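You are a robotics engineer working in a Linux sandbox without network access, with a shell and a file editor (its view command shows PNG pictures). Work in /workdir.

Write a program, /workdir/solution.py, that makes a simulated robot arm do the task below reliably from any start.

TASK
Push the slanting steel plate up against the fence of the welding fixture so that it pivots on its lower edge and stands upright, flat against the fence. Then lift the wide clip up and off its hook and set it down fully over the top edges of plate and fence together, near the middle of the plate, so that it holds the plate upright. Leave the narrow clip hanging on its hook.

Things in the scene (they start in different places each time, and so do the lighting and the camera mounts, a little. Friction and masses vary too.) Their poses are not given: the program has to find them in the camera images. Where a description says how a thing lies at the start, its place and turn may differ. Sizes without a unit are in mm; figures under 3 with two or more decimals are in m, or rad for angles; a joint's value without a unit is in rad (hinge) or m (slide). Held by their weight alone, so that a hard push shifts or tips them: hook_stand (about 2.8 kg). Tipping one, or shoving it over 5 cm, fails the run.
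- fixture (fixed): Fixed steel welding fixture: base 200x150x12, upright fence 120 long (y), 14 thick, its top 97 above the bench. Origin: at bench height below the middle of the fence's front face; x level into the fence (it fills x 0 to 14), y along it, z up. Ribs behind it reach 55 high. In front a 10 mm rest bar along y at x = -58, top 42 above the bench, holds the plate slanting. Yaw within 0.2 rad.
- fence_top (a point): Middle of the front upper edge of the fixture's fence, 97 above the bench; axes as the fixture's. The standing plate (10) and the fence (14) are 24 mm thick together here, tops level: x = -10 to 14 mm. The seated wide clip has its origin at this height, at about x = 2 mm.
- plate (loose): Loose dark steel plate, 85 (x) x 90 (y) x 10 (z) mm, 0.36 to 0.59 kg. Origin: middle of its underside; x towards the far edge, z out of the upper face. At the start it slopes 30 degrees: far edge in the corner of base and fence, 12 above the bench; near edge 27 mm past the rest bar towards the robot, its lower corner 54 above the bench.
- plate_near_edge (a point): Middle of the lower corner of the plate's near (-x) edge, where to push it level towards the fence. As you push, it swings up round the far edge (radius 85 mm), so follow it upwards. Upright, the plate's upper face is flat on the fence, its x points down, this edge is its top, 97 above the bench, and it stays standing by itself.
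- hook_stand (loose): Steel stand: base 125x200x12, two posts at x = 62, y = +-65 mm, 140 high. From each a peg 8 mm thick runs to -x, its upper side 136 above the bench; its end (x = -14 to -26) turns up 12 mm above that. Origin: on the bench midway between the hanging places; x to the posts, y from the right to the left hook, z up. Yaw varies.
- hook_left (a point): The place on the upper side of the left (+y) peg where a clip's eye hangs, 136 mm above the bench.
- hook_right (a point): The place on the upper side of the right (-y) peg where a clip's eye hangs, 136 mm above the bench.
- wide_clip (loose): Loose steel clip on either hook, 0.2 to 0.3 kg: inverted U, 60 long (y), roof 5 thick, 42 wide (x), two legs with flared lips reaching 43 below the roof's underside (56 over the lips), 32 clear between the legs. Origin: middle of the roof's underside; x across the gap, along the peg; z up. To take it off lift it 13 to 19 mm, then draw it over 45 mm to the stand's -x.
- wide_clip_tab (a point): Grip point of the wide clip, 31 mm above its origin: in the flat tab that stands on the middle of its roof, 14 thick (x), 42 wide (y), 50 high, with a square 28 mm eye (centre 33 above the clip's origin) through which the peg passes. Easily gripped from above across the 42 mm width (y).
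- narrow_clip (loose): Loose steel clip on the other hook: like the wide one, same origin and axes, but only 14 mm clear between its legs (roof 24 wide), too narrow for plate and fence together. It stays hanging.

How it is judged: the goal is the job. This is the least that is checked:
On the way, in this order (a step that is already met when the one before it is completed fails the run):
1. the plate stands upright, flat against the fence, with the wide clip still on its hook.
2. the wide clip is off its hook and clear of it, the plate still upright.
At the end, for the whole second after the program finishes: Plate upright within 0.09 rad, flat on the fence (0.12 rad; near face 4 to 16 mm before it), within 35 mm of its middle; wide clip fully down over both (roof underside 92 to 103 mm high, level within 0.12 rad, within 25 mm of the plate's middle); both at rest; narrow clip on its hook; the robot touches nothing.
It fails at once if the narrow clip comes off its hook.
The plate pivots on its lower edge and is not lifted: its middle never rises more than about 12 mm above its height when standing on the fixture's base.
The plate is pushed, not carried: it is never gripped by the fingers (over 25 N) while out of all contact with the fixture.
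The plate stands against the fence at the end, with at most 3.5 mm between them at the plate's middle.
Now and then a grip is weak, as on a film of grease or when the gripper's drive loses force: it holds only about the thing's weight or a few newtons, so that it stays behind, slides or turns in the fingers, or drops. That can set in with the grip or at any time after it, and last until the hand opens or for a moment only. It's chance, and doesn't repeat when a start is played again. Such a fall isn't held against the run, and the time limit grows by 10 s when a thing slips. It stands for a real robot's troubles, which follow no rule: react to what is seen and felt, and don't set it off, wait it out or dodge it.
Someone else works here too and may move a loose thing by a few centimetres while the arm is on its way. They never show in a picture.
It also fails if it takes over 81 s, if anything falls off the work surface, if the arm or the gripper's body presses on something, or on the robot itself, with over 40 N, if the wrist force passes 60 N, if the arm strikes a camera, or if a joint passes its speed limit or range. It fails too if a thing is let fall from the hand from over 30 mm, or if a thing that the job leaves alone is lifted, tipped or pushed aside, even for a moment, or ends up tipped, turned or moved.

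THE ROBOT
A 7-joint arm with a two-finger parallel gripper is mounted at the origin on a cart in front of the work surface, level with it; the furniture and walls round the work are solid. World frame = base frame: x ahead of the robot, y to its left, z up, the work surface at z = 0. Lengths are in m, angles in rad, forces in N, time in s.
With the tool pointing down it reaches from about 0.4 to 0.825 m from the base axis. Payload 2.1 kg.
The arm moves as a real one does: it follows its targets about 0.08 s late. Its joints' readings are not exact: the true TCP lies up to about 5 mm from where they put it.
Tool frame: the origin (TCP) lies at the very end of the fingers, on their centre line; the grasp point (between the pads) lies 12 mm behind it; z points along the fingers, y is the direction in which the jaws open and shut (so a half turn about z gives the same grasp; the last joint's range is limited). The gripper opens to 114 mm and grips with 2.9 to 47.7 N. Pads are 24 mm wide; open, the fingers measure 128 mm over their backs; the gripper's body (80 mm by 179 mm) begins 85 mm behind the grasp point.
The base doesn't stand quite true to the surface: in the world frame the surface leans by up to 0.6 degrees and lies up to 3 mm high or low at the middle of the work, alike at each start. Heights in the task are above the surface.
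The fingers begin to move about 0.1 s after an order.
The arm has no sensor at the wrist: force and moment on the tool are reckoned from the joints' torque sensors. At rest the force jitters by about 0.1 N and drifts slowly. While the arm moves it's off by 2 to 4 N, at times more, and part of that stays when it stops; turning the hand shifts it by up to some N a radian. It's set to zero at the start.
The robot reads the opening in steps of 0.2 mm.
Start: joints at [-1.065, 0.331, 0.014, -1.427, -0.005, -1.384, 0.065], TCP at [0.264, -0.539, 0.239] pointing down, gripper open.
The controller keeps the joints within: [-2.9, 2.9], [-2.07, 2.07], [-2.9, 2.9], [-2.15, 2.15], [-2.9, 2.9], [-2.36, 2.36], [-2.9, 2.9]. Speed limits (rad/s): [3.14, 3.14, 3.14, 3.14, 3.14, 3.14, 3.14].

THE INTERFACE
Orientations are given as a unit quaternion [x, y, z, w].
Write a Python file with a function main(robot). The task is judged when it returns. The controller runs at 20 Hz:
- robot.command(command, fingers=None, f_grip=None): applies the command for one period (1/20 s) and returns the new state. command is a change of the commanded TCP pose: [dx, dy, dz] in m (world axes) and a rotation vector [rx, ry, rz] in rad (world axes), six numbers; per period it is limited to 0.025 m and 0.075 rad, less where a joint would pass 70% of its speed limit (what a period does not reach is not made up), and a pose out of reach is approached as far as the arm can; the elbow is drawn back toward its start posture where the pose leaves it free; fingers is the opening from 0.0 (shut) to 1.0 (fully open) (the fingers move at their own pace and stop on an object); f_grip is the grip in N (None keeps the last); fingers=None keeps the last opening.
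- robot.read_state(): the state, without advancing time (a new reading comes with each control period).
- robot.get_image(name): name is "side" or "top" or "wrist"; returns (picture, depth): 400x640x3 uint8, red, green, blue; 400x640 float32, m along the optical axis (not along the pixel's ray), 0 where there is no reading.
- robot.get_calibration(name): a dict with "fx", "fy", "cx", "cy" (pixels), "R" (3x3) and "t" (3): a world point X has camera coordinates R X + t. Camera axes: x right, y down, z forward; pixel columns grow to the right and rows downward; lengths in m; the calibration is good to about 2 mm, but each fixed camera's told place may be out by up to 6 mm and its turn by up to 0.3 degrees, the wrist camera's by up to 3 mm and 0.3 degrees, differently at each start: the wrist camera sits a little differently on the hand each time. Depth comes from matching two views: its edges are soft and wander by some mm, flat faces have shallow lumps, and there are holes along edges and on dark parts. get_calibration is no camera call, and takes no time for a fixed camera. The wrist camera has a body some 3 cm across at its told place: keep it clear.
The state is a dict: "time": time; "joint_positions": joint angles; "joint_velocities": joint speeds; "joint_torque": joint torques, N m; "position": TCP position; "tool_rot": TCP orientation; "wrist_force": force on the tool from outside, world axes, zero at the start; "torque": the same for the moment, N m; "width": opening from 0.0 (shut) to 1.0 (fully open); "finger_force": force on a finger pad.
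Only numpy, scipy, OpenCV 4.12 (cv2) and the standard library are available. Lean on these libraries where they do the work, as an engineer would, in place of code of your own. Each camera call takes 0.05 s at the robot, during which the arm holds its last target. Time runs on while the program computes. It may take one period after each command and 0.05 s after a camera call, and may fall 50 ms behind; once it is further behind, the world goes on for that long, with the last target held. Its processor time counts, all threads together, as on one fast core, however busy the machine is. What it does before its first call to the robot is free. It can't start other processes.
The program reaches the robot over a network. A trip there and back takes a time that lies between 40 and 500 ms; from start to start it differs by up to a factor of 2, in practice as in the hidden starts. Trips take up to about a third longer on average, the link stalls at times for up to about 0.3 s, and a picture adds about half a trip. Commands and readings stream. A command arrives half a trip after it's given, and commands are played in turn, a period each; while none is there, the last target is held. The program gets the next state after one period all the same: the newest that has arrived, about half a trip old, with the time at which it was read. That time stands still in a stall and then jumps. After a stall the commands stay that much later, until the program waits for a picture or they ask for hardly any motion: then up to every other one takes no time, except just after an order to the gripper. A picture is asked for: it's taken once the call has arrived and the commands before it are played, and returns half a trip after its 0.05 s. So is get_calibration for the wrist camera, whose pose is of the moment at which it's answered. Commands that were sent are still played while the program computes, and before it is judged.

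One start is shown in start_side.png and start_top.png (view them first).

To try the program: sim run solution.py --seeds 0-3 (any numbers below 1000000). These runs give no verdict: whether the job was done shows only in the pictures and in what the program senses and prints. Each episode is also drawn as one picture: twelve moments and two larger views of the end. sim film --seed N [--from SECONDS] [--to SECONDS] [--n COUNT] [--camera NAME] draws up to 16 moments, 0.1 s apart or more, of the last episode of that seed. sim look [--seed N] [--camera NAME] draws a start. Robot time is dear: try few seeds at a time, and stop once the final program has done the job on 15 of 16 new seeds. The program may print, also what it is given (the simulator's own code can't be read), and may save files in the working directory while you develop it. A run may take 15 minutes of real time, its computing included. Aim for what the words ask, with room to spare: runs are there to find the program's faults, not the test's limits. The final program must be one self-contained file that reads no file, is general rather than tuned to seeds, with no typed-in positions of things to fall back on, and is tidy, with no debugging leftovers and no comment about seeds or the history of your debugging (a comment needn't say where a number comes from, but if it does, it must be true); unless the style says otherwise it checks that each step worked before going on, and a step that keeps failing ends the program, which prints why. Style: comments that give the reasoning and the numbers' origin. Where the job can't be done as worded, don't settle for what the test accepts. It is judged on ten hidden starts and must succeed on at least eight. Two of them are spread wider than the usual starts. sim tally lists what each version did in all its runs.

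View /workdir/start_side.png

View /workdir/start_top.png

```bash
cd /workdir; ls -la; sim --help; sim run --help; sim look --help; sim film --help; nproc; python3 -c "import matplotlib; print(matplotlib.__version__)"
```

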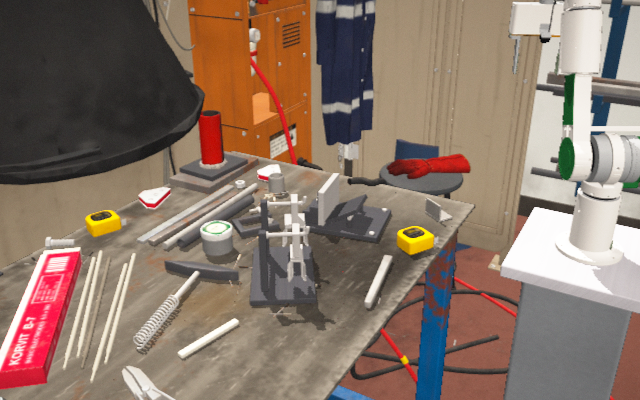

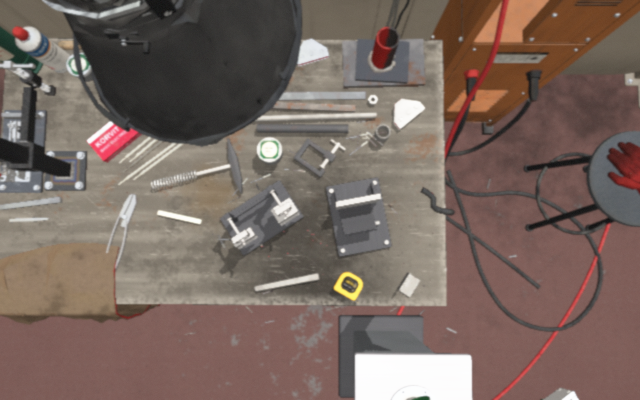

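```text
total 760
drwxr-xr-x  3 agent agent   4096 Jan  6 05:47 .
drwxr-xr-x 23 root  root    4096 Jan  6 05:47 ..
drwxr-xr-x  2 agent agent   4096 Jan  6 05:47 pics
-rw-r--r--  1 agent agent 414926 Jan  1  1970 start_side.png
-rw-r--r--  1 agent agent 346646 Jan  1  1970 start_top.png
usage: sim [-h] {run,look,film,tally} ...

positional arguments:
  {run,look,film,tally}

options:
  -h, --help            show this help message and exit
usage: sim run [-h] [--seeds SEEDS] [--film] program

positional arguments:
  program

options:
  -h, --help     show this help message and exit
  --seeds SEEDS
  --film
usage: sim look [-h] [--seed SEED] [--camera CAMERA]

options:
  -h, --help       show this help message and exit
  --seed SEED
  --camera CAMERA
usage: sim film [-h] [--seed SEED] [--from START] [--to STOP] [--n N]
                [--camera CAMERA]

options:
  -h, --help       show this help message and exit
  --seed SEED
  --from START
  --to STOP
  --n N
  --camera CAMERA
4
Traceback (most recent call last):
  File "<string>", line 1, in <module>
    import matplotlib; print(matplotlib.__version__)
    ^^^^^^^^^^^^^^^^^
ModuleNotFoundError: No module named 'matplotlib'
```

```bash
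cd /workdir; mkdir -p d; cat > probe0.py <<'E'
import numpy as np, pickle, time
def main(robot):
    s=robot.read_state(); print(s)
    out={}
    for n in ['top','side','wrist']:
        im,d=robot.get_image(n); c=robot.get_calibration(n); out[n]=(im,d,c)
        print(n,c,-np.array(c['R']).T@np.array(c['t']),robot.read_state()['time'])
    out['s']=s
    pickle.dump(out,open('d/p0_%d.pkl'%(time.time()*1000%1e8),'wb'))
E
sim run probe0.py --seeds 0-5; ls d pics; sim tally
```

```text
seed 0: ran (2.07 s)
  peaks (forces smoothed over 0.04 s; joint_speed as a share of its limit): {'wrist_N': 0.01, 'joint_speed': 0.0}
  printed:
    {'time': 0.0, 'joint_positions': array([-1.06516876e+00,  3.30594633e-01,  1.72621272e-02, -1.43148370e+00,
           -6.78535406e-05, -1.38352479e+00,  6.56850812e-02]), 'joint_velocities': array([-0.00093034, -0.00059647, -0.00098123,  0.00022503,  0.00119767,
            0.00197023,  0.00030907]), 'joint_torque': array([-2.19643498e-02, -2.38074330e+01, -8.87709449e-01,  1.00935840e+01,
           -4.07505565e-01, -2.34031585e-01,  2.12714808e-02]), 'position': array([ 0.26559006, -0.5361798 ,  0.23638762]), 'tool_rot': array([ 8.48707108e-01, -5.28852203e-01, -4.40949502e-04, -3.37614471e-03]), 'wrist_force': array([0., 0., 0.]), 'torque': array([-0.00186037, -0.00120336, -0.00279829]), 'finger_force': 0.0, 'width': 0.9993922846573895}
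    top {'fx': 503.4500313865221, 'fy': 503.4500313865221, 'cx': 319.8789058185146, 'cy': 210.4230900840063, 'R': array([[ 0.00268055, -0.99999396, -0.00221177],
           [-0.99720924, -0.00250805, -0.07461535],
           [ 0.07460936,  0.0024056 , -0.99720994]]), 't': array([0.27757745, 0.5412747 , 1.37917349])} [0.43612082 0.27561557 1.41632685] 0.1583
    side {'fx': 608.796768335658, 'fy': 608.796768335658, 'cx': 325.87157308677956, 'cy': 190.74456617439895, 'R': array([[-0.86760574, -0.49701253, -0.01545419],
           [-0.19407914,  0.36707953, -0.90971749],
           [ 0.45781391, -0.78627677, -0.41494007]]), 't': array([0.5724087 , 0.1016369 , 1.33770461])} [-0.0960691   1.29899153  0.65637423] 0.3917
    wrist {'fx': 311.15304625551164, 'fy': 311.15304625551164, 'cx': 323.1745067074336, 'cy': 202.36964919223362, 'R': array([[-0.89715155, -0.44168043, -0.00612247],
           [-0.42772675,  0.86518019,  0.26175001],
           [-0.11031282,  0.23744818, -0.96511629]]), 't': array([0.02403779, 0.54335593, 0.57803244])} [ 0.31773779 -0.59673651  0.41579228] 0.7167
seed 1: ran (1.93 s)
  peaks (forces smoothed over 0.04 s; joint_speed as a share of its limit): {'wrist_N': 0.01, 'joint_speed': 0.0}
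  printed:
    {'time': 0.0, 'joint_positions': array([-1.06514869e+00,  3.30613026e-01,  1.72341388e-02, -1.43150367e+00,
           -6.21842289e-05, -1.38347171e+00,  6.56454129e-02]), 'joint_velocities': array([-0.00079033, -0.00024087,  0.00084557,  0.00105337,  0.00131786,
            0.00124343,  0.00058339]), 'joint_torque': array([-2.11124483e-02, -2.38010940e+01, -8.84662081e-01,  1.01011298e+01,
           -4.01858903e-01, -2.31596982e-01,  2.11722298e-02]), 'position': array([ 0.26559258, -0.5361875 ,  0.23636838]), 'tool_rot': array([ 8.48715596e-01, -5.28838617e-01, -4.35210021e-04, -3.37129977e-03]), 'wrist_force': array([0., 0., 0.]), 'torque': array([ 0.00276138, -0.00631792,  0.00186922]), 'finger_force': 0.0, 'width': 0.9993922846573895}
    top {'fx': 503.4500313865221, 'fy': 503.4500313865221, 'cx': 319.8789058185146, 'cy': 210.4230900840063, 'R': array([[-0.0192943 , -0.99981229,  0.00176529],
           [-0.99856066,  0.01918172, -0.05008654],
           [ 0.05004328, -0.00272913, -0.99874332]]), 't': array([0.27081044, 0.50089645, 1.38893787])} [0.43589359 0.26494216 1.41180253] 0.1333
    side {'fx': 608.796768335658, 'fy': 608.796768335658, 'cx': 325.87157308677956, 'cy': 190.74456617439895, 'R': array([[-0.8761374 , -0.4819912 , -0.00823048],
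           [-0.20280784,  0.38403461, -0.90076989],
           [ 0.43732394, -0.78752898, -0.43421868]]), 't': array([0.56530943, 0.09549233, 1.35625843])} [-0.07846896  1.30389463  0.67958214] 0.3083
    wrist {'fx': 311.15304625551164, 'fy': 311.15304625551164, 'cx': 323.1745067074336, 'cy': 202.36964919223362, 'R': array([[-0.89715156, -0.44168045, -0.00612113],
           [-0.42772647,  0.86518038,  0.26174984],
           [-0.1103139 ,  0.23744745, -0.96511634]]), 't': array([0.02403496, 0.5433573 , 0.57802639])} [ 0.31773565 -0.59673719  0.41578615] 0.5833
seed 2: ran (1.96 s)
  peaks (forces smoothed over 0.04 s; joint_speed as a share of its limit): {'wrist_N': 0.01, 'joint_speed': 0.0}
  printed:
    {'time': 0.0, 'joint_positions': array([-1.06512167e+00,  3.30613713e-01,  1.72470466e-02, -1.43148557e+00,
           -8.40190728e-05, -1.38345561e+00,  6.56587878e-02]), 'joint_velocities': array([ 0.00062404,  0.00014116,  0.00038558, -0.00047302,  0.00119966,
            0.00075487,  0.00028741]), 'joint_torque': array([-2.20787070e-02, -2.38069125e+01, -8.94136153e-01,  1.00935148e+01,
           -4.05768940e-01, -2.33601369e-01,  1.44148972e-02]), 'position': array([ 0.26561421, -0.53619308,  0.23637629]), 'tool_rot': array([ 8.48723541e-01, -5.28825973e-01, -4.24558066e-04, -3.35575774e-03]), 'wrist_force': array([0., 0., 0.]), 'torque': array([ 0.00069544,  0.00362818, -0.00197604]), 'finger_force': 0.0, 'width': 0.9993922846573895}
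    top {'fx': 503.4500313865221, 'fy': 503.4500313865221, 'cx': 319.8789058185146, 'cy': 210.4230900840063, 'R': array([[-0.0293999 , -0.99952886, -0.00881492],
           [-0.99697699,  0.02995708, -0.07168997],
           [ 0.07192026,  0.00668059, -0.99738801]]), 't': array([0.2822978 , 0.51648362, 1.40480735])} [0.4221877  0.25730752 1.44065314] 0.1333
    side {'fx': 608.796768335658, 'fy': 608.796768335658, 'cx': 325.87157308677956, 'cy': 190.74456617439895, 'R': array([[-0.86378854, -0.50321501, -0.02537747],
           [-0.19454434,  0.37955677, -0.90448281],
           [ 0.46478152, -0.77634484, -0.42575442]]), 't': array([0.60733043, 0.10293606, 1.32970942])} [-0.07339367  1.29886076  0.67464607] 0.3333
    wrist {'fx': 311.15304625551164, 'fy': 311.15304625551164, 'cx': 323.1745067074336, 'cy': 202.36964919223362, 'R': array([[-0.89715046, -0.44168264, -0.00612338],
           [-0.42772918,  0.86517921,  0.26174929],
           [-0.1103123 ,  0.23744764, -0.96511648]]), 't': array([0.02403374, 0.54336772, 0.57802136])} [ 0.31773897 -0.59674498  0.41577899] 0.6167
seed 3: ran (2.17 s)
  peaks (forces smoothed over 0.04 s; joint_speed as a share of its limit): {'wrist_N': 0.01, 'joint_speed': 0.0}
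  printed:
    {'time': 0.0, 'joint_positions': array([-1.06514114e+00,  3.30610102e-01,  1.72270015e-02, -1.43148785e+00,
           -3.51731708e-05, -1.38348228e+00,  6.56651162e-02]), 'joint_velocities': array([ 1.24238884e-04,  3.30134526e-04, -3.77194753e-04, -2.50084050e-04,
            7.35764188e-04, -6.59667571e-05,  1.62540788e-04]), 'joint_torque': array([-1.56430139e-02, -2.38042055e+01, -8.90826653e-01,  1.00877258e+01,
           -4.05933742e-01, -2.29922080e-01,  2.24951972e-02]), 'position': array([ 0.26560208, -0.53618489,  0.23637645]), 'tool_rot': array([ 8.48709228e-01, -5.28848788e-01, -4.25961605e-04, -3.38002984e-03]), 'wrist_force': array([0., 0., 0.]), 'torque': array([-0.00183782, -0.0025549 , -0.00390689]), 'finger_force': 0.0, 'width': 0.9993922846573895}
    top {'fx': 503.4500313865221, 'fy': 503.4500313865221, 'cx': 319.8789058185146, 'cy': 210.4230900840063, 'R': array([[-0.01251158, -0.99989666, -0.00707982],
           [-0.99824865,  0.01289975, -0.05773406],
           [ 0.05781942,  0.00634507, -0.99830689]]), 't': array([0.27251073, 0.51623456, 1.40620394])} [0.4374341  0.25690081 1.43555673] 0.1833
    side {'fx': 608.796768335658, 'fy': 608.796768335658, 'cx': 325.87157308677956, 'cy': 190.74456617439895, 'R': array([[-0.84766379, -0.52992361,  0.0254376 ],
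           [-0.24747987,  0.35254681, -0.90247685],
           [ 0.46927584, -0.77129224, -0.42998659]]), 't': array([0.58817246, 0.12496329, 1.33384663])} [-0.0964436   1.29641662  0.67135095] 0.4333
    wrist {'fx': 311.15304625551164, 'fy': 311.15304625551164, 'cx': 323.1745067074336, 'cy': 202.36964919223362, 'R': array([[-0.89715222, -0.44167912, -0.00611986],
           [-0.42772486,  0.86518112,  0.26175003],
           [-0.11031474,  0.23744723, -0.9651163 ]]), 't': array([0.0240353 , 0.54335913, 0.57802946])} [ 0.3177367  -0.59673966  0.41578848] 0.8083
seed 4: ran (1.89 s)
  peaks (forces smoothed over 0.04 s; joint_speed as a share of its limit): {'wrist_N': 0.01, 'joint_speed': 0.0}
  printed:
    {'time': 0.0, 'joint_positions': array([-1.06514396e+00,  3.30613871e-01,  1.72413793e-02, -1.43147176e+00,
           -5.79977958e-05, -1.38348365e+00,  6.56215649e-02]), 'joint_velocities': array([-0.00024968, -0.00062512, -0.00062782,  0.00045085,  0.001103  ,
            0.00032483,  0.00016006]), 'joint_torque': array([-1.98038624e-02, -2.38120426e+01, -8.93143114e-01,  1.00946773e+01,
           -4.08817412e-01, -2.25256262e-01,  1.28792858e-02]), 'position': array([ 0.26560486, -0.53619244,  0.23638164]), 'tool_rot': array([ 8.48724749e-01, -5.28823946e-01, -4.25213219e-04, -3.36963331e-03]), 'wrist_force': array([0., 0., 0.]), 'torque': array([ 0.00725673, -0.00521208,  0.00779289]), 'finger_force': 0.0, 'width': 0.9993922846573895}
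    top {'fx': 503.4500313865221, 'fy': 503.4500313865221, 'cx': 319.8789058185146, 'cy': 210.4230900840063, 'R': array([[-0.03290022, -0.99945607,  0.00226712],
           [-0.99651303,  0.03262914, -0.07679269],
           [ 0.07667695, -0.00478571, -0.9970445 ]]), 't': array([0.2742387 , 0.53612092, 1.37189798])} [0.43808105 0.26316187 1.40839177] 0.125
    side {'fx': 608.796768335658, 'fy': 608.796768335658, 'cx': 325.87157308677956, 'cy': 190.74456617439895, 'R': array([[-0.8560844 , -0.5163547 ,  0.02230086],
           [-0.23361927,  0.34811616, -0.90787509],
           [ 0.46102228, -0.78242761, -0.41864722]]), 't': array([0.58218094, 0.14225221, 1.34718059])} [-0.08945139  1.30516286  0.68015751] 0.2917
    wrist {'fx': 311.15304625551164, 'fy': 311.15304625551164, 'cx': 323.1745067074336, 'cy': 202.36964919223362, 'R': array([[-0.89715151, -0.44168054, -0.0061207 ],
           [-0.42772658,  0.86518065,  0.26174877],
           [-0.11031383,  0.23744629, -0.96511663]]), 't': array([0.02403466, 0.5433555 , 0.578025  ])} [ 0.31773447 -0.59673492  0.41578602] 0.55
seed 5: ran (2.1 s)
  peaks (forces smoothed over 0.04 s; joint_speed as a share of its limit): {'wrist_N': 0.01, 'joint_speed': 0.0}
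  printed:
    {'time': 0.0, 'joint_positions': array([-1.06513963e+00,  3.30592591e-01,  1.72361609e-02, -1.43151846e+00,
           -5.41853256e-05, -1.38350887e+00,  6.56154864e-02]), 'joint_velocities': array([-0.00044248, -0.00104868,  0.00010293,  0.0002101 ,  0.00115782,
           -0.00069101, -0.00039509]), 'joint_torque': array([-1.71598995e-02, -2.38135822e+01, -8.87333360e-01,  1.00848080e+01,
           -4.09961291e-01, -2.35175639e-01,  2.38583131e-02]), 'position': array([ 0.26559117, -0.53616648,  0.23637379]), 'tool_rot': array([ 8.48726030e-01, -5.28821791e-01, -4.47133207e-04, -3.38234398e-03]), 'wrist_force': array([0., 0., 0.]), 'torque': array([-0.00061328,  0.00164155,  0.00263142]), 'finger_force': 0.0, 'width': 0.9993922846573895}
    top {'fx': 503.4500313865221, 'fy': 503.4500313865221, 'cx': 319.8789058185146, 'cy': 210.4230900840063, 'R': array([[-1.98546848e-02, -9.99801678e-01, -1.54803340e-03],
           [-9.96376550e-01,  1.99146944e-02, -8.26872209e-02],
           [ 8.27016508e-02, -9.93045240e-05, -9.96574346e-01]]), 't': array([0.27359695, 0.52472527, 1.39940237])} [0.41252325 0.26323191 1.43842012] 0.1167
    side {'fx': 608.796768335658, 'fy': 608.796768335658, 'cx': 325.87157308677956, 'cy': 190.74456617439895, 'R': array([[-0.8714322 , -0.49001988, -0.02205545],
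           [-0.1956559 ,  0.38847531, -0.9004475 ],
           [ 0.44980518, -0.78036367, -0.43440517]]), 't': array([0.58979891, 0.08336825, 1.3290315 ])} [-0.067524    1.29375458  0.66541517] 0.4833
    wrist {'fx': 311.15304625551164, 'fy': 311.15304625551164, 'cx': 323.1745067074336, 'cy': 202.36964919223362, 'R': array([[-0.89715085, -0.44168184, -0.00612437],
           [-0.42772865,  0.86517949,  0.26174923],
           [-0.1103112 ,  0.23744811, -0.96511649]]), 't': array([0.02403617, 0.54336711, 0.57802531])} [ 0.31774042 -0.59674476  0.41578304] 0.7667
6 run
d:
p0_15893122.pkl
p0_15893162.pkl
p0_15893251.pkl
p0_15893389.pkl
p0_15898914.pkl
p0_15898968.pkl

pics:
version 1, probe0.py: 6 runs, on seeds 0-5; peak wrist force 0 N, highest fall 0 mm, largest shift of a thing to be left alone 0 mm
The program as it stands hasn't run.
```

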